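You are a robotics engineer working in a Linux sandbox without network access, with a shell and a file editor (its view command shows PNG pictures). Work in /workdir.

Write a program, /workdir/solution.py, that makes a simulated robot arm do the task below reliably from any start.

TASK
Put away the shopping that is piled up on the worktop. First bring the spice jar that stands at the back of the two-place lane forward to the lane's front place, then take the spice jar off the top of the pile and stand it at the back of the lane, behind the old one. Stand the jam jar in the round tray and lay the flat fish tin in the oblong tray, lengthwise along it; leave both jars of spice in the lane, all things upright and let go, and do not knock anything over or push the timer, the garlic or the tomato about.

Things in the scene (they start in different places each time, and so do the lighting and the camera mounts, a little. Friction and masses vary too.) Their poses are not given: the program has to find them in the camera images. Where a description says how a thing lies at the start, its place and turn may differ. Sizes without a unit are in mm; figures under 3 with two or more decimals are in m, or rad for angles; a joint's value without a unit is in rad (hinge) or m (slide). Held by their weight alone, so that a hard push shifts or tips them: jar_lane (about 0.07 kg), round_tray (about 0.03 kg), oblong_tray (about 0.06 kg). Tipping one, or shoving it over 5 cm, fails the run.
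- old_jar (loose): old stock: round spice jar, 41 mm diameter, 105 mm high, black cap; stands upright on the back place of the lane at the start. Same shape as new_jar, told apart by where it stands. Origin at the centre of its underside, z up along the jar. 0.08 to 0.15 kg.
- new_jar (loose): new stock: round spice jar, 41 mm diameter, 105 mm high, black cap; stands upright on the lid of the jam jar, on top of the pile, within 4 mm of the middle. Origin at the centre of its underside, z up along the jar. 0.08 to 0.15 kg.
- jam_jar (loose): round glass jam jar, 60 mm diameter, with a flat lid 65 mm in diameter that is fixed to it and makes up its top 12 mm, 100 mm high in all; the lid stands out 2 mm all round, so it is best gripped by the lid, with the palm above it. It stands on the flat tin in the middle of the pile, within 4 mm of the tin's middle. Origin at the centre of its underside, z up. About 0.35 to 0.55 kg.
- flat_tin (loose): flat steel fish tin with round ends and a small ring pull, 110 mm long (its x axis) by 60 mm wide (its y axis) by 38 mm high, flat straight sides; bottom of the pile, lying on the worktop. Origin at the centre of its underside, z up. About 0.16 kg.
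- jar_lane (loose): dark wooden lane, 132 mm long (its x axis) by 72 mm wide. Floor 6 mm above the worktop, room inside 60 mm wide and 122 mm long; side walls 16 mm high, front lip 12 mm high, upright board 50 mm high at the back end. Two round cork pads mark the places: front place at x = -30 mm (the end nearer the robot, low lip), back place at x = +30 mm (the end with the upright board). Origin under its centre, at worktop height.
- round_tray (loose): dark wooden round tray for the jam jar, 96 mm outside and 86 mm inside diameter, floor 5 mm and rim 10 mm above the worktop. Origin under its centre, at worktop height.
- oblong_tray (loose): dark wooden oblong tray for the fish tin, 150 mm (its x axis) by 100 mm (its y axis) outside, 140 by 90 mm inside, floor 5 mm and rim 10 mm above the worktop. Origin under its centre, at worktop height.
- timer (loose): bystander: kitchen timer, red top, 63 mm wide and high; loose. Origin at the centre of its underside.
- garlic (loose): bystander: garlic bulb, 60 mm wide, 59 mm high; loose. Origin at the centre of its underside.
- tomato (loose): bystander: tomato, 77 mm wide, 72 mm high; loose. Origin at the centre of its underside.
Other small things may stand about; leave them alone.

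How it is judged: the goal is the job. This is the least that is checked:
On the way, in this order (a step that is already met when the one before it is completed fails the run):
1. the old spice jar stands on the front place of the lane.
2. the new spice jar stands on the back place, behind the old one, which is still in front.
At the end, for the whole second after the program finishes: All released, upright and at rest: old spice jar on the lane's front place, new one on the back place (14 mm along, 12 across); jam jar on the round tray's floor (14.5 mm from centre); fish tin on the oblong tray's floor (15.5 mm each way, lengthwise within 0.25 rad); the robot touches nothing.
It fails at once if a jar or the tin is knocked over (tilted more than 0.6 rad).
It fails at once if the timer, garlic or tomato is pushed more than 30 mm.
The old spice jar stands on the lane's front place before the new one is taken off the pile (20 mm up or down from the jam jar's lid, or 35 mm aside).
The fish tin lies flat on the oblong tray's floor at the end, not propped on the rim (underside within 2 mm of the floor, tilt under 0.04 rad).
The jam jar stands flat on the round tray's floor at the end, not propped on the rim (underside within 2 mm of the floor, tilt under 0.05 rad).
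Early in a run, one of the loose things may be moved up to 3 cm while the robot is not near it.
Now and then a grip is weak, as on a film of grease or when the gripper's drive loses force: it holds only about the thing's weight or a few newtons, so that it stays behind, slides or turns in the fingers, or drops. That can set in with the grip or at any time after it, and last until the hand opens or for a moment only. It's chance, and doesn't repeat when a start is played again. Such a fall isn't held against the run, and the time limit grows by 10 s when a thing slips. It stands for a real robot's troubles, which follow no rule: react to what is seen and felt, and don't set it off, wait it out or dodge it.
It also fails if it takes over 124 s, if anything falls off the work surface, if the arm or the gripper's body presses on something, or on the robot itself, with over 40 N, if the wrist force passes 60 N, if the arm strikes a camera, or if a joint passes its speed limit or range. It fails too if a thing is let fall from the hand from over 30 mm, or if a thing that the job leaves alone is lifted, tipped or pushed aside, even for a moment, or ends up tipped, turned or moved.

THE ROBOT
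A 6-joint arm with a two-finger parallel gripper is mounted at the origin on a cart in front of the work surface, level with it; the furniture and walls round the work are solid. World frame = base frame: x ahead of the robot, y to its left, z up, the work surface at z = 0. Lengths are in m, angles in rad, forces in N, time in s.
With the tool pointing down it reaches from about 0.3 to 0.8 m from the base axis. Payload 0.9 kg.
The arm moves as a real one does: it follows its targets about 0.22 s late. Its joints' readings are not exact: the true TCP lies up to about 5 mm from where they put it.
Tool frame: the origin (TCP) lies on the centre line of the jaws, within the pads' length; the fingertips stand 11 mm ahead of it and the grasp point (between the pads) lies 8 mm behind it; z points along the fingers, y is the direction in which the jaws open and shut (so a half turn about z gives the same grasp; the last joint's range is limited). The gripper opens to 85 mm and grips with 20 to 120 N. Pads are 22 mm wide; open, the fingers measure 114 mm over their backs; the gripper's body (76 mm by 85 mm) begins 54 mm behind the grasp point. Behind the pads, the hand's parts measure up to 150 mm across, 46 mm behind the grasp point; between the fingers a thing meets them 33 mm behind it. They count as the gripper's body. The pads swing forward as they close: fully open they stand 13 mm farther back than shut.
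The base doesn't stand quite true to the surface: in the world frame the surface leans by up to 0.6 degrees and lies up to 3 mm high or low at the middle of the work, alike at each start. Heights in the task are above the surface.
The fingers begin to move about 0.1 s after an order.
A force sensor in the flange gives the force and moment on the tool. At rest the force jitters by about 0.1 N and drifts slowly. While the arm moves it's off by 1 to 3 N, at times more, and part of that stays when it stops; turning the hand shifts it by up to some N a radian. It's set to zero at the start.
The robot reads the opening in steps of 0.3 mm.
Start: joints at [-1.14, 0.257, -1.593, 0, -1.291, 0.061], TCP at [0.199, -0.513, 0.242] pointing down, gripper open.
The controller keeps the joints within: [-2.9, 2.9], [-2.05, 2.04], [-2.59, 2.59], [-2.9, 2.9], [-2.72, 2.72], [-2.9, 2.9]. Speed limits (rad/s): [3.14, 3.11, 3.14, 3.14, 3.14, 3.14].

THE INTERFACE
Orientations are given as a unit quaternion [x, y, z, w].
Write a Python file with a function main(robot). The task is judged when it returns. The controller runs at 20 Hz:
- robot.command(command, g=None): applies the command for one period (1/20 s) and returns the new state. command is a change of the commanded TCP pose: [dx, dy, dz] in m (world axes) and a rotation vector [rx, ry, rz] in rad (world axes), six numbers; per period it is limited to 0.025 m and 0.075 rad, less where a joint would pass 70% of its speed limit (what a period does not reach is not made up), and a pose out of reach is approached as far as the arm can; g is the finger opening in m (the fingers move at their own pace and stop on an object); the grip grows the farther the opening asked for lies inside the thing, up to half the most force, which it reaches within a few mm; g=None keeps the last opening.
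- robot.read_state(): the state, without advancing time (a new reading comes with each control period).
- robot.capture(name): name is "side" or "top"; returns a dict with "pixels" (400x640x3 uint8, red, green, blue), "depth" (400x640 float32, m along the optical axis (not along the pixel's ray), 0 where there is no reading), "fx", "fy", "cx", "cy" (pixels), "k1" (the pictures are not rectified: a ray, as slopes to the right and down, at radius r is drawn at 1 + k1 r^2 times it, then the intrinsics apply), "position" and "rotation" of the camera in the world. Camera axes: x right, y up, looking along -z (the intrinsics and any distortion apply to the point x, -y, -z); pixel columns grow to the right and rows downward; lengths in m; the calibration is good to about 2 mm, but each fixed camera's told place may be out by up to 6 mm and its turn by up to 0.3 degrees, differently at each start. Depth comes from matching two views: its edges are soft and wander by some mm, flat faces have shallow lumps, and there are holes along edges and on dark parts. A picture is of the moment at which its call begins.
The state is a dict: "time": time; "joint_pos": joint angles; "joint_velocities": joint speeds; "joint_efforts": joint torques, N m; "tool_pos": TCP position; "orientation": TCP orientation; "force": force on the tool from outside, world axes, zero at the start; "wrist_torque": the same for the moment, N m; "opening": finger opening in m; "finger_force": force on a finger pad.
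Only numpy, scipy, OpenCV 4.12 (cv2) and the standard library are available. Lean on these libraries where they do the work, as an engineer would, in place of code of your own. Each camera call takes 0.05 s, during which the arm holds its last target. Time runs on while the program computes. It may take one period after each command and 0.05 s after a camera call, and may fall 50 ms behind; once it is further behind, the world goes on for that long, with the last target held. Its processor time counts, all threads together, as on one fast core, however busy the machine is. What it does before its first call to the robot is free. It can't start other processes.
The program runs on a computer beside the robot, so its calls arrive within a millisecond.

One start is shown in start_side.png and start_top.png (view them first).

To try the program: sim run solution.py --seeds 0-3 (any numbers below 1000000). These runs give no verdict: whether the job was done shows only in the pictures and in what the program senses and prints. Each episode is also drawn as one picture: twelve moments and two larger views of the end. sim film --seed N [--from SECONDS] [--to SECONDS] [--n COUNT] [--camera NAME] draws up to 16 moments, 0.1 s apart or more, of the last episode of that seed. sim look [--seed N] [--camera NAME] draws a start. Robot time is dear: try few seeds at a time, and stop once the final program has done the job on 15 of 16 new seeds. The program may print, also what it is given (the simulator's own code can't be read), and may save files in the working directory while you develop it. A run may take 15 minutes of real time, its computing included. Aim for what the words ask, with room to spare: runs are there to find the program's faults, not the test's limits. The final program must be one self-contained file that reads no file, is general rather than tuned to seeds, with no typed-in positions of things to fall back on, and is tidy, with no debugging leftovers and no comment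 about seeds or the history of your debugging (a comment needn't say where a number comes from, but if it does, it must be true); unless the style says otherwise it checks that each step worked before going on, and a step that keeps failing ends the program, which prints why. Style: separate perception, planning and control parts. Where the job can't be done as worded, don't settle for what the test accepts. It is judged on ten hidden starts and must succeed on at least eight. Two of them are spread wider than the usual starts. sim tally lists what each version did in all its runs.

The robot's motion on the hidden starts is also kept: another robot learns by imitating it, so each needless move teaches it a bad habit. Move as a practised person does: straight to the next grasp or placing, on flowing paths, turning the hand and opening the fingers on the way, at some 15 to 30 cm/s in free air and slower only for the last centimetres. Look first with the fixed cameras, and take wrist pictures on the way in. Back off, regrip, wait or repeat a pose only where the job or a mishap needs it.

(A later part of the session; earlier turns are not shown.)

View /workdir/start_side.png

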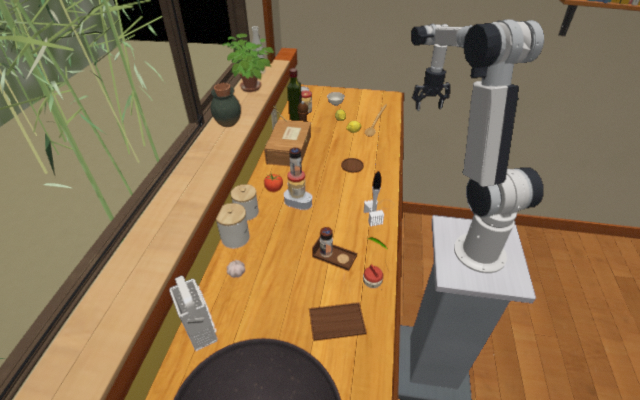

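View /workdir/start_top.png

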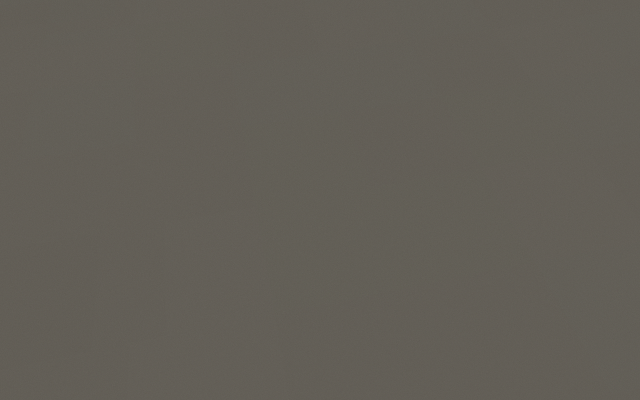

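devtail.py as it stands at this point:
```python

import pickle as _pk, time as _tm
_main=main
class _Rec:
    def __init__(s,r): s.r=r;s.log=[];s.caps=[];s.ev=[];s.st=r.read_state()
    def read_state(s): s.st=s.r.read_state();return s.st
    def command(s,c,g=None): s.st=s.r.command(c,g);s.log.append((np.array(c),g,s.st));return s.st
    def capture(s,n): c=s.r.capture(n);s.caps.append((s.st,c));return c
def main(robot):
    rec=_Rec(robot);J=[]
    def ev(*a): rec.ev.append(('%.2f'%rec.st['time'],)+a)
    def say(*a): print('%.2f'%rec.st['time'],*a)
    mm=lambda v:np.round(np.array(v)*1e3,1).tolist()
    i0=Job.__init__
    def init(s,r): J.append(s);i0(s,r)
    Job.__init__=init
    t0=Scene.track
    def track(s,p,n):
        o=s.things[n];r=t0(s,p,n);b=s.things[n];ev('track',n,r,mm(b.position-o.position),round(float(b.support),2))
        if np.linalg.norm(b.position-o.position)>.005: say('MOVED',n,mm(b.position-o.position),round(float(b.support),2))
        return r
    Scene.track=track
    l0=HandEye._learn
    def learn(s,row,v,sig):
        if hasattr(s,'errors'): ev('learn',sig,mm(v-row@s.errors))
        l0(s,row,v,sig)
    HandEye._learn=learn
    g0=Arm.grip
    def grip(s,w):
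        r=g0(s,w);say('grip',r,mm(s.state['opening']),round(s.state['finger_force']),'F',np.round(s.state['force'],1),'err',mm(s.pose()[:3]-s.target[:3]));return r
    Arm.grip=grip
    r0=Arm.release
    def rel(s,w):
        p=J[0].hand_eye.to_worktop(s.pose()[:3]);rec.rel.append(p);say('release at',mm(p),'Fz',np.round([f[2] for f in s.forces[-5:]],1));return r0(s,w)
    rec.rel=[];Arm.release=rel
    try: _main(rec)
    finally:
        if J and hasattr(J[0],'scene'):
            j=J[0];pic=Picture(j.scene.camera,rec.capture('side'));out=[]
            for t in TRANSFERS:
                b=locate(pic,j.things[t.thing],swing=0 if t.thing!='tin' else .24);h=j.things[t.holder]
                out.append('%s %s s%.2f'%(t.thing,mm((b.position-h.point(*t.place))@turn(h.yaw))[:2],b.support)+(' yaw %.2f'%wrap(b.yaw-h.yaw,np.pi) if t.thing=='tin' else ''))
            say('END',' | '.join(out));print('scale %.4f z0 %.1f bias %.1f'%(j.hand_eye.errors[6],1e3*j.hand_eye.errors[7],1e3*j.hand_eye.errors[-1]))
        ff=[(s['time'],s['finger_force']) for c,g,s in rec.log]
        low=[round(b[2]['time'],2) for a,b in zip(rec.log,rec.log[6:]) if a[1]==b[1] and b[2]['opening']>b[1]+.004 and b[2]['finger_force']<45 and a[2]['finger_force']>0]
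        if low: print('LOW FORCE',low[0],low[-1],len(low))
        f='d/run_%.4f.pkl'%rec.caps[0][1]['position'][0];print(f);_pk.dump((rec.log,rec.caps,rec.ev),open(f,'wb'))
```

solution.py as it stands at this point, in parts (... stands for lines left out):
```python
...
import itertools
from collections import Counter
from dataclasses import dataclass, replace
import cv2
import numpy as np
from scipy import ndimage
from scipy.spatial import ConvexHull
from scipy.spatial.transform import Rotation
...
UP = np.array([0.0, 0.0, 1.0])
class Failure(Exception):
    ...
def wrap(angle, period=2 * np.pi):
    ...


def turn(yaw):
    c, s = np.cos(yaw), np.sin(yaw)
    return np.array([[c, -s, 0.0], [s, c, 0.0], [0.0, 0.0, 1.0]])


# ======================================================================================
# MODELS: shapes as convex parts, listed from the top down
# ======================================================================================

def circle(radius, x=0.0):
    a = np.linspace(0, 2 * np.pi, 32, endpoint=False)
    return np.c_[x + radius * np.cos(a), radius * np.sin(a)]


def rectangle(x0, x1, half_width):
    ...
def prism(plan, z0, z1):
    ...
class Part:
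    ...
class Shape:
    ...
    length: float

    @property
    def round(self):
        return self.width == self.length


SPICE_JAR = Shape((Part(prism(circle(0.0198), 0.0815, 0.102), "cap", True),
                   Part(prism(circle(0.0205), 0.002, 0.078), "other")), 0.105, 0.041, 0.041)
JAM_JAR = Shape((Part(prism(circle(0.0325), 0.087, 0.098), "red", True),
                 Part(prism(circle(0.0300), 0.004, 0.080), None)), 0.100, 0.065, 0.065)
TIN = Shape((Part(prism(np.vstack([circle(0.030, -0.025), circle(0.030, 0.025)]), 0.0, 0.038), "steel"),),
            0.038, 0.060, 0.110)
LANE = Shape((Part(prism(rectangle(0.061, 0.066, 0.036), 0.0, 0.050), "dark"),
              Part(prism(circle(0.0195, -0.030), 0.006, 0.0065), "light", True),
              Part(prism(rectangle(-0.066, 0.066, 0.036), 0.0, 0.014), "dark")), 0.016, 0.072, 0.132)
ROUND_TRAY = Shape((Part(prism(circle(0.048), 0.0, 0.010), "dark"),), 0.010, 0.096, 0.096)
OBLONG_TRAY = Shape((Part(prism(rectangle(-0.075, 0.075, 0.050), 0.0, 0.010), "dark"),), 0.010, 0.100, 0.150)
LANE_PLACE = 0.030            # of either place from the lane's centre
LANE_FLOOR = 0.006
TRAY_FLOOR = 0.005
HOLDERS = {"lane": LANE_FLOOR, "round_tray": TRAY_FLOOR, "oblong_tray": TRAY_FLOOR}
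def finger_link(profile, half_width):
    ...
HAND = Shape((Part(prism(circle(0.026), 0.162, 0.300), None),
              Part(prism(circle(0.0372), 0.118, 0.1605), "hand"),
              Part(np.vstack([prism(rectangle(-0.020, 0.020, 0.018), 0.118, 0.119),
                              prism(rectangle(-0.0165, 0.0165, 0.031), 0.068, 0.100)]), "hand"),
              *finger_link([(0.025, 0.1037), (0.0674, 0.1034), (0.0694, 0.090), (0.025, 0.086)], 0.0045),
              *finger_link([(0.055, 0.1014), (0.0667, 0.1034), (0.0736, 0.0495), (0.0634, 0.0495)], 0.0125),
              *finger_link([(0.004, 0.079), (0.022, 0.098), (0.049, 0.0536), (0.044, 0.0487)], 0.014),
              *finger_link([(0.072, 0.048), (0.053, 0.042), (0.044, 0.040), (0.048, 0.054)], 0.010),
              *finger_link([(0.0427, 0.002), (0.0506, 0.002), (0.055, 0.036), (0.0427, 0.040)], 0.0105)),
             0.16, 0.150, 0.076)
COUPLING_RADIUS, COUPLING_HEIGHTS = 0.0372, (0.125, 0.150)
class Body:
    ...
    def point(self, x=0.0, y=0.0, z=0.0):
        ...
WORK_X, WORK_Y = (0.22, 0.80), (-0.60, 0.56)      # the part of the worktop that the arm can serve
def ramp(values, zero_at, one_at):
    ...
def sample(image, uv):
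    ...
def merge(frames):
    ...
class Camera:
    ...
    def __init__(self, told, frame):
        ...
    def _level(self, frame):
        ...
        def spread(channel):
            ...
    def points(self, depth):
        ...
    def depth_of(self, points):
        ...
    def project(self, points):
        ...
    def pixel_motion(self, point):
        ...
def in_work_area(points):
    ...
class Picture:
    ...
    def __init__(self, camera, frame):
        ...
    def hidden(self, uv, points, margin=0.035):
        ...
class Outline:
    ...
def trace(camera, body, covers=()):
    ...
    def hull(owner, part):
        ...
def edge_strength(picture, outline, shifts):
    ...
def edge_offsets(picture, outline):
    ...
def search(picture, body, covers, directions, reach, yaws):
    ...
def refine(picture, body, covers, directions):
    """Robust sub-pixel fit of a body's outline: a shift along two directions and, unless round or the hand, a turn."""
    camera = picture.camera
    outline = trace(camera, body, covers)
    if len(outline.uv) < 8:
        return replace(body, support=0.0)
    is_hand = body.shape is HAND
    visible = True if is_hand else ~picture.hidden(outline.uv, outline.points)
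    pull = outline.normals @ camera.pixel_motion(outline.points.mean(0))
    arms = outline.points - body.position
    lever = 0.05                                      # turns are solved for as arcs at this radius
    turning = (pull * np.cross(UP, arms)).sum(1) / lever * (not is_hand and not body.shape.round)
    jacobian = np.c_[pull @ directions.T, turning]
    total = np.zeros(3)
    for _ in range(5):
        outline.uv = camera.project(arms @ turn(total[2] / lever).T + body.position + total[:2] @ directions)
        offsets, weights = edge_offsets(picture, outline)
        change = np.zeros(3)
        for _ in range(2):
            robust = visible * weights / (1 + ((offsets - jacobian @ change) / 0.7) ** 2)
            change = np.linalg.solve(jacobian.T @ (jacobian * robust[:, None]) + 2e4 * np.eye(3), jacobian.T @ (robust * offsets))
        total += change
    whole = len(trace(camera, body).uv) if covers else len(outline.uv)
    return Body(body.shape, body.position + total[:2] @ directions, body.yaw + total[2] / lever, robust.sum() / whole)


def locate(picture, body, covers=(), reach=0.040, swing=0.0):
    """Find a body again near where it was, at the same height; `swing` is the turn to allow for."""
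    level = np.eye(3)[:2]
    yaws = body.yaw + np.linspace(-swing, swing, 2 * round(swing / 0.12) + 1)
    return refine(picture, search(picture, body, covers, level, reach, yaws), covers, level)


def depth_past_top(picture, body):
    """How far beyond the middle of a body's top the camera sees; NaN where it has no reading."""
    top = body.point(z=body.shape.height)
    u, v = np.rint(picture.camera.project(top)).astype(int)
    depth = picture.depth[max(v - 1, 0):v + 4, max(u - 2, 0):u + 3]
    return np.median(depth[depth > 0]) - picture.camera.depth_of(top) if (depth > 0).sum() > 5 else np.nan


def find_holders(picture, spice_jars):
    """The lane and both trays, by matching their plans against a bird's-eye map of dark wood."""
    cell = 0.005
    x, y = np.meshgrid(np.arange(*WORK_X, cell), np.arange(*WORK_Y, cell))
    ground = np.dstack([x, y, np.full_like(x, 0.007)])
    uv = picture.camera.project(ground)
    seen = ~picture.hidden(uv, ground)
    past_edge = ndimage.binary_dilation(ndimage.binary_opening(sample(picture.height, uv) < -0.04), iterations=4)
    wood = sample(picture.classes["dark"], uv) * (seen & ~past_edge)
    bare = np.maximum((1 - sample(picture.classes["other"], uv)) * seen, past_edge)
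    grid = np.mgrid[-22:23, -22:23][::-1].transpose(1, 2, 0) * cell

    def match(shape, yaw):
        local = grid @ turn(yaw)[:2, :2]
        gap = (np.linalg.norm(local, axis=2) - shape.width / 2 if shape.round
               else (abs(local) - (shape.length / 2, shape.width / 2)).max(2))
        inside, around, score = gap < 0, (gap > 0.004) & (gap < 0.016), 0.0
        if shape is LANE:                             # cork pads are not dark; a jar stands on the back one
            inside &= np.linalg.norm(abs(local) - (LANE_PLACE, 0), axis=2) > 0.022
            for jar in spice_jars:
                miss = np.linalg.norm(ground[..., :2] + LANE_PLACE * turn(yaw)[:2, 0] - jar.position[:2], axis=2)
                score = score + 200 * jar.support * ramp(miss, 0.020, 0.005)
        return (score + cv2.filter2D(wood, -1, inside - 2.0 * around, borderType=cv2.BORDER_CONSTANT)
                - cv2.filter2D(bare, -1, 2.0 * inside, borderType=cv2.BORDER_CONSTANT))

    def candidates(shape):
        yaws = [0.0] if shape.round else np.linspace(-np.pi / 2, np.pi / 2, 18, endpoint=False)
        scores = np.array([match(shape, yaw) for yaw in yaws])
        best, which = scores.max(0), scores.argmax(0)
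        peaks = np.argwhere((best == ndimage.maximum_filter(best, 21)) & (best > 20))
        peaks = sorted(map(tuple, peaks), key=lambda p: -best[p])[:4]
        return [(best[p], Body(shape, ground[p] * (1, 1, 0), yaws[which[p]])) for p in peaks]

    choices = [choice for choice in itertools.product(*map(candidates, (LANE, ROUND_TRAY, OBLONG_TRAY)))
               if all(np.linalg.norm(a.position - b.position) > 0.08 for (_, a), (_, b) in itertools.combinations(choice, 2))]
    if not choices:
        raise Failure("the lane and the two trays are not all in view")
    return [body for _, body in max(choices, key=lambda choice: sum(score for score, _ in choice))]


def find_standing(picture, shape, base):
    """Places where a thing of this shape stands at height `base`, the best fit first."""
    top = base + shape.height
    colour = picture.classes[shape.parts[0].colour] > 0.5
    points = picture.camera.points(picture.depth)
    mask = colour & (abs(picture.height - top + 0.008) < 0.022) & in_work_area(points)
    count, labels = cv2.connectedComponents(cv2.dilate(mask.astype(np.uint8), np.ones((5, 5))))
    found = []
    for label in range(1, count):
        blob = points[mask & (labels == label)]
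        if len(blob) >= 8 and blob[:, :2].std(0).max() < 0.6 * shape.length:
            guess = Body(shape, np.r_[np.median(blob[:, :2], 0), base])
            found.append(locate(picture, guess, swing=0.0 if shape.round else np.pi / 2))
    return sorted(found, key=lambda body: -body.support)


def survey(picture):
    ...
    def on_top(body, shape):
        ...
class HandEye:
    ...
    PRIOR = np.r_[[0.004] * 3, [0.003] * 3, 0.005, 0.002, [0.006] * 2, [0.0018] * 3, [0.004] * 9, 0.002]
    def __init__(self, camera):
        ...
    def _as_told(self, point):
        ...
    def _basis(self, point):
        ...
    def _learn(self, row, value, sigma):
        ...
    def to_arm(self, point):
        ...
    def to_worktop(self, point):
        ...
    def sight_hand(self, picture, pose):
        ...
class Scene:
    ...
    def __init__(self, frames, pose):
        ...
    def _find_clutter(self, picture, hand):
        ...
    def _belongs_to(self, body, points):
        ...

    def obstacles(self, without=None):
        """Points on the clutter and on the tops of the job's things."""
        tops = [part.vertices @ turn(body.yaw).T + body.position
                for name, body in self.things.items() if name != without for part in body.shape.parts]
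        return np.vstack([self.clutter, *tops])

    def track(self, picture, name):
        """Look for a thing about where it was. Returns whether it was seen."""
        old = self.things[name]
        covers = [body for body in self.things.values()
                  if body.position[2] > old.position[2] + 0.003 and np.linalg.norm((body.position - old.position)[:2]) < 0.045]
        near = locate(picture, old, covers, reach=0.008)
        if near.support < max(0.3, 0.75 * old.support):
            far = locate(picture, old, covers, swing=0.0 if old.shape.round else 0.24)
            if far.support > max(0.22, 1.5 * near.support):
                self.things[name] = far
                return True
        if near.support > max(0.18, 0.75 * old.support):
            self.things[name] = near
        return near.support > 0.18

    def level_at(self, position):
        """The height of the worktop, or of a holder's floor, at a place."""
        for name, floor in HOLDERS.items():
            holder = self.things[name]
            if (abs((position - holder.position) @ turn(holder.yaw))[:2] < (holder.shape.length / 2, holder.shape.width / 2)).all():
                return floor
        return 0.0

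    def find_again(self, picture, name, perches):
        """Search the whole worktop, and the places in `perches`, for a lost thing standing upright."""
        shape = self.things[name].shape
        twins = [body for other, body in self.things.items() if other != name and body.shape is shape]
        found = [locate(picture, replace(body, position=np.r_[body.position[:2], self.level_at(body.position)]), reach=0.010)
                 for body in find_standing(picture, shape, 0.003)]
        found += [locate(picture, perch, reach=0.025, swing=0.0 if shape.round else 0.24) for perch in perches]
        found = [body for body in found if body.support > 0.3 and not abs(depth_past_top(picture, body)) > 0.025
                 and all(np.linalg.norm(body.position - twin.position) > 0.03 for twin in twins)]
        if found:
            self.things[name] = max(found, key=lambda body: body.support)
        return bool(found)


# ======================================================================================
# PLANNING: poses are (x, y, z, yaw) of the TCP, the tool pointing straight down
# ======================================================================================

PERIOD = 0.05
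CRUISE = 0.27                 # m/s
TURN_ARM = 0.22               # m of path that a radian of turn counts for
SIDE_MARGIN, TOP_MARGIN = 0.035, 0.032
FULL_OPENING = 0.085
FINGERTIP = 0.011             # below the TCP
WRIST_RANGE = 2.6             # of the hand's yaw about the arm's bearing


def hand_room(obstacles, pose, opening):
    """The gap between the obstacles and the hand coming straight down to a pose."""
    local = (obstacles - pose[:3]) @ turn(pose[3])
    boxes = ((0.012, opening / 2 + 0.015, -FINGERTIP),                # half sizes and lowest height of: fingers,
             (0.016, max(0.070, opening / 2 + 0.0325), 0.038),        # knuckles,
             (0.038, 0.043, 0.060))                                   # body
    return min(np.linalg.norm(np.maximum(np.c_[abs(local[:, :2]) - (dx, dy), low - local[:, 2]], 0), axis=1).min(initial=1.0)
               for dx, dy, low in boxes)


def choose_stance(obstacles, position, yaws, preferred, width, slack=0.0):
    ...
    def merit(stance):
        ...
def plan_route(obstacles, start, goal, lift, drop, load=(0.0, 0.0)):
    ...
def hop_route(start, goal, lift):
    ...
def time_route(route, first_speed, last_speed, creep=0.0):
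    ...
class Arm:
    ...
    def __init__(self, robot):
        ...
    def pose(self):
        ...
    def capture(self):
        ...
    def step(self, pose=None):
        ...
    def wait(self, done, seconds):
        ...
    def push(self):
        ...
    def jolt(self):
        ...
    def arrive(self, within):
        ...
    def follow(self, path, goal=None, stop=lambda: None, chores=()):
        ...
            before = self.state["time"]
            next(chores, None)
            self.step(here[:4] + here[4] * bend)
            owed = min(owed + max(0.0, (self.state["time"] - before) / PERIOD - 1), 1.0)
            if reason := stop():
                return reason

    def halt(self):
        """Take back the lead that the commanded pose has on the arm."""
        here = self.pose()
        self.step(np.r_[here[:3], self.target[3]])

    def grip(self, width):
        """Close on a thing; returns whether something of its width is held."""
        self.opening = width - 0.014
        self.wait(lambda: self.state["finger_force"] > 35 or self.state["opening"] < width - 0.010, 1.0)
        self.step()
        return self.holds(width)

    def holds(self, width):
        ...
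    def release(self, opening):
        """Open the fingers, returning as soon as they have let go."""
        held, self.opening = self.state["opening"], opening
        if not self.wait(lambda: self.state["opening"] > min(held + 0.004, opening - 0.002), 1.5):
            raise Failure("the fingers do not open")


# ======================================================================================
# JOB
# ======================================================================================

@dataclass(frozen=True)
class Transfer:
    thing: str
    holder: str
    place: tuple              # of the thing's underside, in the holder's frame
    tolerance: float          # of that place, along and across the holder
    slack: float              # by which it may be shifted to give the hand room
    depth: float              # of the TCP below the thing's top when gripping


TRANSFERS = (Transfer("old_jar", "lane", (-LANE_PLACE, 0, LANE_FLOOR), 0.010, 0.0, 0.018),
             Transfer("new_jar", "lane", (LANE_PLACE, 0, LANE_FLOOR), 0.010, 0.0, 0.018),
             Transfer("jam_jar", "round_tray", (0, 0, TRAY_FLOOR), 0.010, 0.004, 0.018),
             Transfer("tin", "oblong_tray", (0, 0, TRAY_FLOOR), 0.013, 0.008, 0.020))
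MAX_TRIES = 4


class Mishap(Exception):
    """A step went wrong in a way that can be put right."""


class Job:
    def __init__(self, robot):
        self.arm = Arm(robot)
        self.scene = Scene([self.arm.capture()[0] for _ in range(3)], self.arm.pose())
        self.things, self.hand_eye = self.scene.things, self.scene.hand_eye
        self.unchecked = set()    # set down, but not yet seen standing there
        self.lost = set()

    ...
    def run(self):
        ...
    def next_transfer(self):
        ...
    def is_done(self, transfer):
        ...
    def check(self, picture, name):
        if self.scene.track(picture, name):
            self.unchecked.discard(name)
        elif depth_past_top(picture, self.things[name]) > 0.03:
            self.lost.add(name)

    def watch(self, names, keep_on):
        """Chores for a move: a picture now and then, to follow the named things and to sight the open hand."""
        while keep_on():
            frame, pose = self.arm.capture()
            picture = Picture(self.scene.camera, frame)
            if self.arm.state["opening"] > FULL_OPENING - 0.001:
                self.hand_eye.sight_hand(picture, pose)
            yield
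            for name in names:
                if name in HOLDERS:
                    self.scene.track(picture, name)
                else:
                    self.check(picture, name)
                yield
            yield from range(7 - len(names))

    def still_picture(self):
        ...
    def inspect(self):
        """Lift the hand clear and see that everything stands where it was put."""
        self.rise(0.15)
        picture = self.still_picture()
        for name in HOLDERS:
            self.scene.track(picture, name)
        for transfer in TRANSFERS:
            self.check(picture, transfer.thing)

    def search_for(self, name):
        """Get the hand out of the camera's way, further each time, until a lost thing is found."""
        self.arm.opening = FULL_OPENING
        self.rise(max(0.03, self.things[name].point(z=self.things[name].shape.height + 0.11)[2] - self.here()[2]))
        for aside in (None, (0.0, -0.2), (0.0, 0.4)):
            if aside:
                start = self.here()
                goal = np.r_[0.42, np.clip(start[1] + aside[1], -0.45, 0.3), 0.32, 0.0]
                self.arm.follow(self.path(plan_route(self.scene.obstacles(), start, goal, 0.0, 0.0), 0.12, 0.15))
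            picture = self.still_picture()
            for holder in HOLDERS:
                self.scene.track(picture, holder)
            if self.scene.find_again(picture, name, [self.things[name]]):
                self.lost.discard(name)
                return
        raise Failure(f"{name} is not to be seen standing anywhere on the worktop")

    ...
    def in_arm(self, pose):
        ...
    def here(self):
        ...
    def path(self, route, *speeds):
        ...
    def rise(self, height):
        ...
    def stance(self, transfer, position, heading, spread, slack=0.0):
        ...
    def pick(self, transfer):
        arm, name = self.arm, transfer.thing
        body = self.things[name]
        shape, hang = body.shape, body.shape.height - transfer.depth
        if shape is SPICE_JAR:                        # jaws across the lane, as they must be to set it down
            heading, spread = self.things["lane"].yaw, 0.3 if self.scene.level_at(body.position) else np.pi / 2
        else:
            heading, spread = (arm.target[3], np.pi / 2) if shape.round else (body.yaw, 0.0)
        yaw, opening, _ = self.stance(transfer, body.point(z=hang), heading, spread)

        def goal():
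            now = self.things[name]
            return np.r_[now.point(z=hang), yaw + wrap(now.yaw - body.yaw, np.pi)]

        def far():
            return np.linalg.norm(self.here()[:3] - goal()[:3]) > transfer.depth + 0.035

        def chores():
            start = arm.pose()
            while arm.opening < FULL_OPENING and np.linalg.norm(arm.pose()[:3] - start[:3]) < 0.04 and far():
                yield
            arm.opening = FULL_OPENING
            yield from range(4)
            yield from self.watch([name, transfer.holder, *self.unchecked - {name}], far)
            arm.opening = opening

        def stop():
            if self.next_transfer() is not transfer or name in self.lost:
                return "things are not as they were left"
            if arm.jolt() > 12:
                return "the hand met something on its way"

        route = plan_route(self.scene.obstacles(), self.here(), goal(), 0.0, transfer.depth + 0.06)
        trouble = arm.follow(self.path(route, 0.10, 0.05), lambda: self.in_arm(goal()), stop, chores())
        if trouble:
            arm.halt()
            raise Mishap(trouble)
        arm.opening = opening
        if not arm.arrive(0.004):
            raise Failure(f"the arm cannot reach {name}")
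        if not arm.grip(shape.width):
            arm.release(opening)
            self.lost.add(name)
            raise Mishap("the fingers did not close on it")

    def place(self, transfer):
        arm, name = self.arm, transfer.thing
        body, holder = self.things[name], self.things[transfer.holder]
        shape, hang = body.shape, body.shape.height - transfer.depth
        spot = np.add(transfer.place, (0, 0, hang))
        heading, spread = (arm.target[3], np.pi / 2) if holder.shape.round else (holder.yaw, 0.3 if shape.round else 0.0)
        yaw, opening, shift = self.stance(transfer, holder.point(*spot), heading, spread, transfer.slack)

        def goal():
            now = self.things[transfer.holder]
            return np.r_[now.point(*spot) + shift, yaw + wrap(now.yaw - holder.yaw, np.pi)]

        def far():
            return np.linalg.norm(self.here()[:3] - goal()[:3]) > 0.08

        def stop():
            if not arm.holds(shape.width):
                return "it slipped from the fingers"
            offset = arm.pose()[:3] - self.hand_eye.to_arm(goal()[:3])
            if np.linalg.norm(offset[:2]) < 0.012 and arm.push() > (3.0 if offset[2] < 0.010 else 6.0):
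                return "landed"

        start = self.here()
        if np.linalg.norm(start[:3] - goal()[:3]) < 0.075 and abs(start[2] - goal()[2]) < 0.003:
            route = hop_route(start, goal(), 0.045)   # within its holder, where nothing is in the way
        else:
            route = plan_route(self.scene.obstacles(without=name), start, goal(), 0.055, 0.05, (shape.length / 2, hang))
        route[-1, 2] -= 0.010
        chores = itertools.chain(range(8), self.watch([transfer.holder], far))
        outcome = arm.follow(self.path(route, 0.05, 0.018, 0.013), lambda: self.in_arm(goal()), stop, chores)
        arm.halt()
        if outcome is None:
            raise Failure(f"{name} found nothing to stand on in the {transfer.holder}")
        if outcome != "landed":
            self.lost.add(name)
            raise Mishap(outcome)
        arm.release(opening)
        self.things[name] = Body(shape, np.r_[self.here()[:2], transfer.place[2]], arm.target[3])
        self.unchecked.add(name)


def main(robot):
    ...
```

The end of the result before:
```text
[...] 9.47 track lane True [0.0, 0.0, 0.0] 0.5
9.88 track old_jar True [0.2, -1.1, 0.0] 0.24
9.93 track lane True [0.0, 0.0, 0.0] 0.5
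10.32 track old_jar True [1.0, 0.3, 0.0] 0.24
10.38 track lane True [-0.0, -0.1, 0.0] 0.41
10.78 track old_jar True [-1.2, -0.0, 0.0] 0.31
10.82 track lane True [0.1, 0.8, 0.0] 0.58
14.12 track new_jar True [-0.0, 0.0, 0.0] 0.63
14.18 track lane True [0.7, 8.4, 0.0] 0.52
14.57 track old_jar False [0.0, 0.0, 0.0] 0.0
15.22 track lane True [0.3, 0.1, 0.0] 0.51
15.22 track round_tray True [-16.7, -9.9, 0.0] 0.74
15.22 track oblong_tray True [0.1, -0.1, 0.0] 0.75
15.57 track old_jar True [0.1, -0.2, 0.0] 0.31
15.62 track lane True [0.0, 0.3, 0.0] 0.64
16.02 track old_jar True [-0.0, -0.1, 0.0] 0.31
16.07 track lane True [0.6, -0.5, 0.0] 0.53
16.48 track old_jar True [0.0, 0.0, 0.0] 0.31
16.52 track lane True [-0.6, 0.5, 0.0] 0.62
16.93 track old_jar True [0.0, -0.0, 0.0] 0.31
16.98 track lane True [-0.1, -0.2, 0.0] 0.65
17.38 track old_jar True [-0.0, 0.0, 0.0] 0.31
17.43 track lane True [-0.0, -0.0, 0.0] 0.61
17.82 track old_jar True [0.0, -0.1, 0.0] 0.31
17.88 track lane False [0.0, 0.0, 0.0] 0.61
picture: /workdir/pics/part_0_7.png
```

```bash
cd /workdir; python3 - <<'E'
s=open('solution.py').read()
s=s.replace("0.0815, 0.102)","0.0825, 0.1035)").replace("0.087, 0.098)","0.0875, 0.0988)")
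a=s.index("def depth_past_top(");b=s.index("def find_holders(")
s=s[:a]+'''def depth_votes(picture, body, moves=np.zeros((1, 3))):
    """For each trial move of a body, the shares of its near side and top that the depth confirms and refutes."""
    shape, camera = body.shape, picture.camera
    half = np.array([shape.length, shape.width]) / 2 - 0.014
    skin = [body.point(i * half[0], j * half[1], shape.height) for i in np.linspace(-1, 1, 5) for j in (-0.7, 0, 0.7)]
    if shape.round:
        facing = np.arctan2(*(camera.position - body.position)[1::-1])
        skin = skin[3:12] + [body.position + turn(facing + a) @ (shape.width / 2 - 0.001, 0, z)
                             for a in (-0.45, 0, 0.45) for z in np.linspace(0.2, 0.9, 8) * shape.height]
    skin = np.array(skin) + moves[:, None]
    depth = cv2.remap(picture.depth, camera.project(skin).astype(np.float32), None, cv2.INTER_NEAREST)
    beyond = np.where(depth > 0, depth - camera.depth_of(skin), -1.0) - 0.002
    confirmed = abs(beyond) < 0.012
    return confirmed.mean(1), (~confirmed & (beyond > -0.030)).mean(1)


def is_solid(picture, body):
    confirmed, refuted = depth_votes(picture, body)
    return confirmed[0] > max(0.3, 2 * refuted[0])


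def locate_solid(picture, body, covers=(), reach=0.040, swing=0.0):
    """Like `locate`, for a jar or the tin: first roughly by depth, which dark backgrounds do not mislead."""
    steps = np.arange(-reach, reach + 1e-6, 0.004)
    moves = np.array([(x, y, 0) for x in steps for y in steps])
    score = np.subtract(*depth_votes(picture, body, moves))
    rough = replace(body, position=body.position + moves[score > score.max() - 0.1].mean(0))
    return locate(picture, rough, covers, 0.010 if body.shape.round else 0.020, swing)


'''+s[b:]
s=s.replace('''            found.append(locate(picture, guess, swing=0.0 if shape.round else np.pi / 2))
    return sorted(found, key=lambda body: -body.support)''','''            found.append(locate_solid(picture, guess, reach=0.024) if shape.round else locate(picture, guess, swing=np.pi / 2))
    return sorted((body for body in found if is_solid(picture, body)), key=lambda body: -body.support)''')
a=s.index("    def track(");b=s.index("    def level_at(")
s=s[:a]+'''    def _covers(self, body):
        return [other for other in self.things.values() if other.position[2] > body.position[2] + 0.003
                and np.linalg.norm((other.position - body.position)[:2]) < 0.045]

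    def track_holder(self, picture, name):
        """Follow a tray or the lane, which may have been shifted; a much poorer view changes nothing."""
        old = self.things[name]
        covers = self._covers(old)
        near = locate(picture, old, covers, reach=0.008)
        if near.support > 0.75 * old.support:
            self.things[name] = near
            return
        far = locate(picture, old, covers, swing=0.0 if old.shape.round else 0.24)
        if far.support > max(0.25, 1.5 * near.support):
            self.things[name] = far

    def track_thing(self, picture, name):
        """Follow a jar or the tin. Returns "seen", "hidden" or "gone"."""
        old = self.things[name]
        covers, swing = self._covers(old), 0.0 if old.shape.round else 0.36
        near = locate(picture, old, covers, 0.008, swing)
        if near.support > max(0.3, 0.75 * old.support) and is_solid(picture, near):
            self.things[name] = near
            return "seen"
        if is_solid(picture, old):
            return "seen"
        if depth_votes(picture, old)[1][0] < 0.45:
            return "hidden"
        far = locate_solid(picture, old, covers, 0.036, swing)
        if far.support > 0.2 and is_solid(picture, far) and not self._is_twin(name, far):
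            self.things[name] = far
            return "seen"
        return "gone"

    def _is_twin(self, name, body):
        return any(other.shape is body.shape and np.linalg.norm(other.position - body.position) < 0.03
                   for other_name, other in self.things.items() if other_name != name)

'''+s[b:]
a=s.index("    def find_again(");b=s.index("# ======================================================================================\n# PLANNING")
s=s[:a]+'''    def find_again(self, picture, name, lost_at):
        """Search for a lost thing standing upright: where it last stood, then round about where it was lost."""
        if self.track_thing(picture, name) == "seen":
            return True
        for body in find_standing(picture, self.things[name].shape, 0.003):
            body = locate(picture, replace(body, position=np.r_[body.position[:2], self.level_at(body.position)]), reach=0.008)
            if body.support > 0.3 and np.linalg.norm(body.position[:2] - lost_at[:2]) < 0.2 and not self._is_twin(name, body):
                self.things[name] = body
                return True
        return False


'''+s[b:]
s=s.replace('''    return min(np.linalg.norm(np.maximum(np.c_[abs(local[:, :2]) - (dx, dy), low - local[:, 2]], 0), axis=1).min(initial=1.0)
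               for dx, dy, low in boxes)''','''    return min(np.c_[abs(local[:, :2]) - (dx, dy), low - local[:, 2]].max(1).min(initial=1.0) for dx, dy, low in boxes)''')
s=s.replace('"""The gap between the obstacles and the hand coming straight down to a pose."""','"""The gap between the obstacles and the hand coming straight down to a pose; negative if they overlap."""')
s=s.replace("self.lost = set()","self.lost = {}            # by name: where it went missing")
s=s.replace('''        if self.scene.track(picture, name):
            self.unchecked.discard(name)
        elif depth_past_top(picture, self.things[name]) > 0.03:
            self.lost.add(name)
''','''        if name in HOLDERS:
            self.scene.track_holder(picture, name)
            return
        sighting = self.scene.track_thing(picture, name)
        if sighting == "seen":
            self.unchecked.discard(name)
        elif sighting == "gone":
            self.lost[name] = self.things[name].position
''').replace('''                if name in HOLDERS:
                    self.scene.track(picture, name)
                else:
                    self.check(picture, name)
''','''                self.check(picture, name)
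''').replace('''        for name in HOLDERS:
            self.scene.track(picture, name)
        for transfer in TRANSFERS:
            self.check(picture, transfer.thing)
''','''        for name in self.things:
            self.check(picture, name)
''').replace("self.scene.track(picture, holder)","self.check(picture, holder)").replace("name, [self.things[name]]):\n                self.lost.discard(name)","name, self.lost[name]):\n                del self.lost[name]")
s=s.replace("            arm.release(opening)\n            self.lost.add(name)\n","            arm.release(opening)\n            self.lost[name] = goal()[:3]\n")
s=s.replace('''        if not arm.grip(shape.width):
''','''        for _ in range(2):
            if arm.grip(shape.width):
                return
            missed = not arm.holds(shape.width)
            arm.release(opening)
            if missed:
                break
            print(f"{name}: weak grip, gripping anew")
        self.lost[name] = goal()[:3]
        raise Mishap("the fingers got no firm grip")
@@''')
a=s.index("@@");b=s.index("    def place(")
s=s[:a]+"\n"+s[b:]
s=s.replace('''"""Close on a thing; returns whether something of its width is held."""
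        self.opening = width - 0.014
        self.wait(lambda: self.state["finger_force"] > 35 or self.state["opening"] < width - 0.010, 1.0)
        self.step()
        return self.holds(width)
''','''"""Close on a thing; returns whether something of its width is held firmly."""
        self.opening = width - 0.014
        self.wait(lambda: self.firm() or self.state["opening"] < width - 0.010, 0.7)
        return self.firm() and self.holds(width)

    def firm(self):
        return self.state["finger_force"] > 35
''')
a=s.index("        def goal():\n            now = self.things[transfer.holder]");b=s.index("        arm.release(opening)\n        self.things[name] = Body")
s=s[:a]+'''        sag = 0.0                                     # by which it may have slid down in the fingers

        def goal():
            now = self.things[transfer.holder]
            return np.r_[now.point(*spot) + shift, yaw + wrap(now.yaw - holder.yaw, np.pi)]

        def far():
            return np.linalg.norm(self.here()[:3] - goal()[:3]) > 0.08

        def stop():
            nonlocal sag
            if not arm.holds(shape.width):
                return "it slipped from the fingers"
            offset = arm.pose()[:3] - self.hand_eye.to_arm(goal()[:3])
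            if not arm.firm() and offset[2] > 0.03 - np.linalg.norm(offset[:2]):
                sag = 0.020
            if np.linalg.norm(offset[:2]) < 0.012 and offset[2] < 0.045 and arm.push() > (3.0 if offset[2] < 0.010 + sag else 5.0):
                return "landed"
            if arm.jolt() > 15:
                return "it met something on the way"

        start = self.here()
        if np.linalg.norm(start[:3] - goal()[:3]) < 0.075 and abs(start[2] - goal()[2]) < 0.003:
            route = hop_route(start, goal(), 0.045)   # within its holder, where nothing is in the way
        else:
            route = plan_route(self.scene.obstacles(without=name), start, goal(), 0.060, 0.055, (shape.length / 2, hang))
        route[-1, 2] -= OVERREACH
        chores = itertools.chain(range(8), self.watch([transfer.holder], far))
        path = self.path(route, 0.05, LANDING_SPEED, OVERREACH + 0.003)
        outcome = arm.follow(path, lambda: self.in_arm(goal()) + (0, 0, sag, 0), stop, chores) or arm.probe(sag + 0.004, stop)
        arm.halt()
        if outcome == "it slipped from the fingers":
            self.lost[name] = self.here()[:3]
            raise Mishap(outcome)
        if outcome != "landed":
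            raise Failure(f"{name} could not be set down: {outcome or 'it met no floor'}")
'''+s[b:]
s=s.replace("transfer.place[2]], arm.target[3])","transfer.place[2]], arm.target[3], 0.4)")
s=s.replace("MAX_TRIES = 4\n","MAX_TRIES = 4\nOVERREACH = 0.008             # a set-down aims this far below the floor and ends on contact\n")
s=s.replace("CRUISE = 0.27                 # m/s\n","CRUISE, LANDING_SPEED = 0.27, 0.018               # m/s\n")
s=s.replace('''    def halt(self):''','''    def probe(self, depth, stop):
        """Creep straight down until `stop()` gives a reason, which is returned."""
        for _ in range(round(depth / (LANDING_SPEED * PERIOD)) + 4):
            self.step(self.target - (0, 0, LANDING_SPEED * PERIOD, 0))
            if reason := stop():
                return reason
        return None

    def halt(self):''')
open('solution.py','w').write(s)
d=open('devtail.py').read()
a=d.index("    t0=Scene.track");b=d.index("    l0=")
d=d[:a]+'''    def wrapt(t0):
      def track(s,p,n):
        o=s.things[n];r=t0(s,p,n);b=s.things[n];ev('track',n,r,mm(b.position-o.position),round(float(b.support),2))
        if np.linalg.norm(b.position-o.position)>.005 or r=='gone': say('MOVED',n,r,mm(b.position-o.position),round(float(b.support),2))
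        return r
      return track
    Scene.track_thing=wrapt(Scene.track_thing);Scene.track_holder=wrapt(Scene.track_holder)
'''+d[b:]
d=d.replace("b=locate(pic,j.things[t.thing],swing=0 if t.thing!='tin' else .24)","b=j.things[t.thing]").replace("t.thing,mm((b","t.thing+'?'*(t.thing in j.unchecked),mm((b")
open('devtail.py','w').write(d)
E
cat > t7.py <<'E'
from solution import *
import pickle,glob
np.set_printoptions(precision=2,suppress=True)
for f in sorted(glob.glob('d/cap*')):
    o=pickle.load(open(f,'rb'));S=Scene([o['side']]+o['more'][:2],np.r_[o['s']['tool_pos'],-1.2]);p=Picture(S.camera,o['more'][2]);T=dict(S.things);out=[]
    for n in ('old_jar','new_jar','jam_jar','tin'):
        out.append('%s %.2f/%.2f'%(n[:3],*np.ravel(depth_votes(p,T[n]))))
    for n in T:
        errs=[]
        for a in np.arange(0,6.2,.78):
          for r in (.015,.03):
            S.things.update(T);S.things[n]=replace(T[n],position=T[n].position+turn(a)[:,0]*r)
            st=(S.track_holder if n in HOLDERS else S.track_thing)(p,n);e=np.linalg.norm(S.things[n].position-T[n].position)
            if e>.004: errs.append('%s%d'%((st or '')[:1],e*1e3))
        if errs: out.append(n+':'+','.join(errs))
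    print(f[6:12],*out,np.round((T['old_jar'].position-T['lane'].point(.03))[:2]*1e3))
E
OMP_NUM_THREADS=1 python3 t7.py
```

```text
0.3709 old 0.91/0.09 new 0.91/0.09 jam 0.73/0.15 tin 0.20/0.20 old_jar:h30,h30 new_jar:h30,h30,h30 jam_jar:h30 tin:h15,h30,s14,h30,h14,g30,h14,h30,h14,g29,h15,g29,h14,h30,h15,h30 [1. 3.]
0.3722 old 0.88/0.03 new 0.97/0.00 jam 0.73/0.09 tin 0.07/0.20 old_jar:h30 new_jar:h15,h14,h30,h30 jam_jar:h30,h30 tin:h15,h30,h14,h30,h14,h30,h14,h30,h14,h29,h15,h30,h14,h30,h15,h30 lane:30 round_tray:30 [-1.  3.]
0.3748 old 0.85/0.12 new 0.67/0.18 jam 0.58/0.33 tin 0.20/0.20 old_jar:h30,h30 new_jar:h30,h30,h29,h29,h30,h30 jam_jar:g15,g30,h14,g30,s14,g30,h14,g29,h14,g29,g15,h29,g14,h30,g15,g30 tin:h15,h30,s14,h30,h14,s30,s14,s29,h14,g29,h15,h29,h14,h30,h15,h30 [-0.  2.]
0.3771 old 1.00/0.00 new 0.97/0.00 jam 0.67/0.21 tin 0.27/0.20 new_jar:h30,h30,h30 jam_jar:h30,h30 tin:h15,g30,h14,h30,h14,h30,h14,h30,h14,h29,h15,h29,h14,h30,h15,h30 round_tray:30 [2. 3.]
0.3841 old 0.91/0.06 new 0.55/0.27 jam 0.76/0.15 tin 0.27/0.13 new_jar:h15,g30,h14,g30,g14,g30,g14,h30,s14,g29,h14,h30,g14,h30,h15,g30 jam_jar:h29,h30,h30,h30 tin:h15,h30,s14,h30,h14,h30,h14,g30,h14,g29,h14,g30,h14,h30,h15,h30 round_tray:30,30 [-1.  1.]
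0.3873 old 1.00/0.00 new 0.52/0.30 jam 0.73/0.15 tin 0.13/0.40 old_jar:h15,h14,h30,h15,h30 new_jar:h15,g30,h14,g30,h14,g30,h14,g29,h14,g29,h15,g29,g14,h30,h15,h30 jam_jar:h30,h30,h30 tin:h15,h30,h14,g30,h14,h30,g14,g29,g14,g29,g15,h29,h14,h30,h15,h30 round_tray:30 [2. 1.]
0.3926 old 0.82/0.18 new 0.85/0.06 jam 0.79/0.12 tin 0.20/0.13 old_jar:h15,h30 new_jar:h30,h30 jam_jar:h30,h29 tin:h15,h30,s15,g29,s15,h29,h14,h30,h14,g29,h14,h30,h15,h30,h15,h30 lane:30,29,30 [4. 4.]
0.3971 old 1.00/0.00 new 0.52/0.15 jam 0.76/0.06 tin 0.13/0.27 old_jar:h30,h15 new_jar:h29,h30,h29,h30,h30 jam_jar:h30,h30,h30 tin:g15,g29,h14,h30,h14,h30,h15,h30,g14,h30,h14,h30,h14,h30,h15,h30 [-3.  2.]
0.3972 old 0.79/0.21 new 1.00/0.00 jam 0.73/0.09 tin 0.33/0.13 old_jar:h15,h14,h30,h30 new_jar:s15,h14,h30 jam_jar:h30,h30 tin:h29,s14,h30,s14,h15,h30,h14,h30,h14,h30,h15,h30 round_tray:30 oblong_tray:15,30,30,30 [-1. -1.]
0.3991 old 0.73/0.21 new 0.76/0.06 jam 0.79/0.12 tin 0.20/0.20 new_jar:h15,h29,h30 jam_jar:h30,h30 tin:h15,g30,s15,g30,h15,h30,h14,g30,h14,g29,h15,h29,h14,h30,h15,h30 lane:29 [-1.  3.]
0.4024 old 0.82/0.18 new 0.55/0.24 jam 0.67/0.21 tin 0.27/0.13 old_jar:h30 new_jar:h29,h30 jam_jar:h30,h30,h30 tin:h15,g30,s8,g30,h14,h30,h14,h29,h14,g29,h14,g30,h14,h30,h15,h30 round_tray:29,29 [-4.  3.]
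0.4040 old 0.97/0.03 new 0.70/0.24 jam 0.73/0.18 tin 0.13/0.27 old_jar:h14 new_jar:h30,h29,h29,h30,h30 jam_jar:h30,h30 tin:h15,g30,h14,g30,h14,s30,h14,h29,h14,g29,h14,h30,h14,h30,h15,h30 [0. 1.]
179921 old 0.85/0.15 new 0.91/0.09 jam 0.82/0.03 tin 0.20/0.20 new_jar:h15,h30 jam_jar:h30,h30 tin:s15,h29,s14,h30,s14,h30,h15,g30,h14,g30,h14,h30,h14,h30,h15,h30 [2. 1.]
179921 old 0.97/0.03 new 1.00/0.00 jam 0.70/0.12 tin 0.20/0.20 old_jar:h30,h30 new_jar:h15,s14,h30 jam_jar:h30,h30 tin:h15,g30,s14,g30,s14,h30,s14,h29,h14,h29,h14,h30,h15,h30,h15,h30 lane:30,30 [0. 2.]
179921 old 0.94/0.03 new 0.55/0.30 jam 0.52/0.15 tin 0.20/0.20 old_jar:h15,h14,h14,h14,h30 new_jar:h15,g30,s15,g29,s15,g29,s14,h29,h14,g29,h15,g29,h14,h30,h15,h30 jam_jar:h30,h30 tin:h15,g30,h15,h29,s15,h29,h14,h30,h14,h29,h15,h29,h14,h30,h15,h30 round_tray:29 [ 1. -3.]
179921 old 0.91/0.09 new 0.73/0.18 jam 0.79/0.09 tin 0.20/0.13 old_jar:h14,h30,h30 new_jar:h30,h30,h30 jam_jar:h30,h30 tin:h15,h30,s14,h30,h14,h30,h14,h30,h14,g29,h15,h30,h14,h30,h15,h30 oblong_tray:15,29,29,30 [6. 2.]
```

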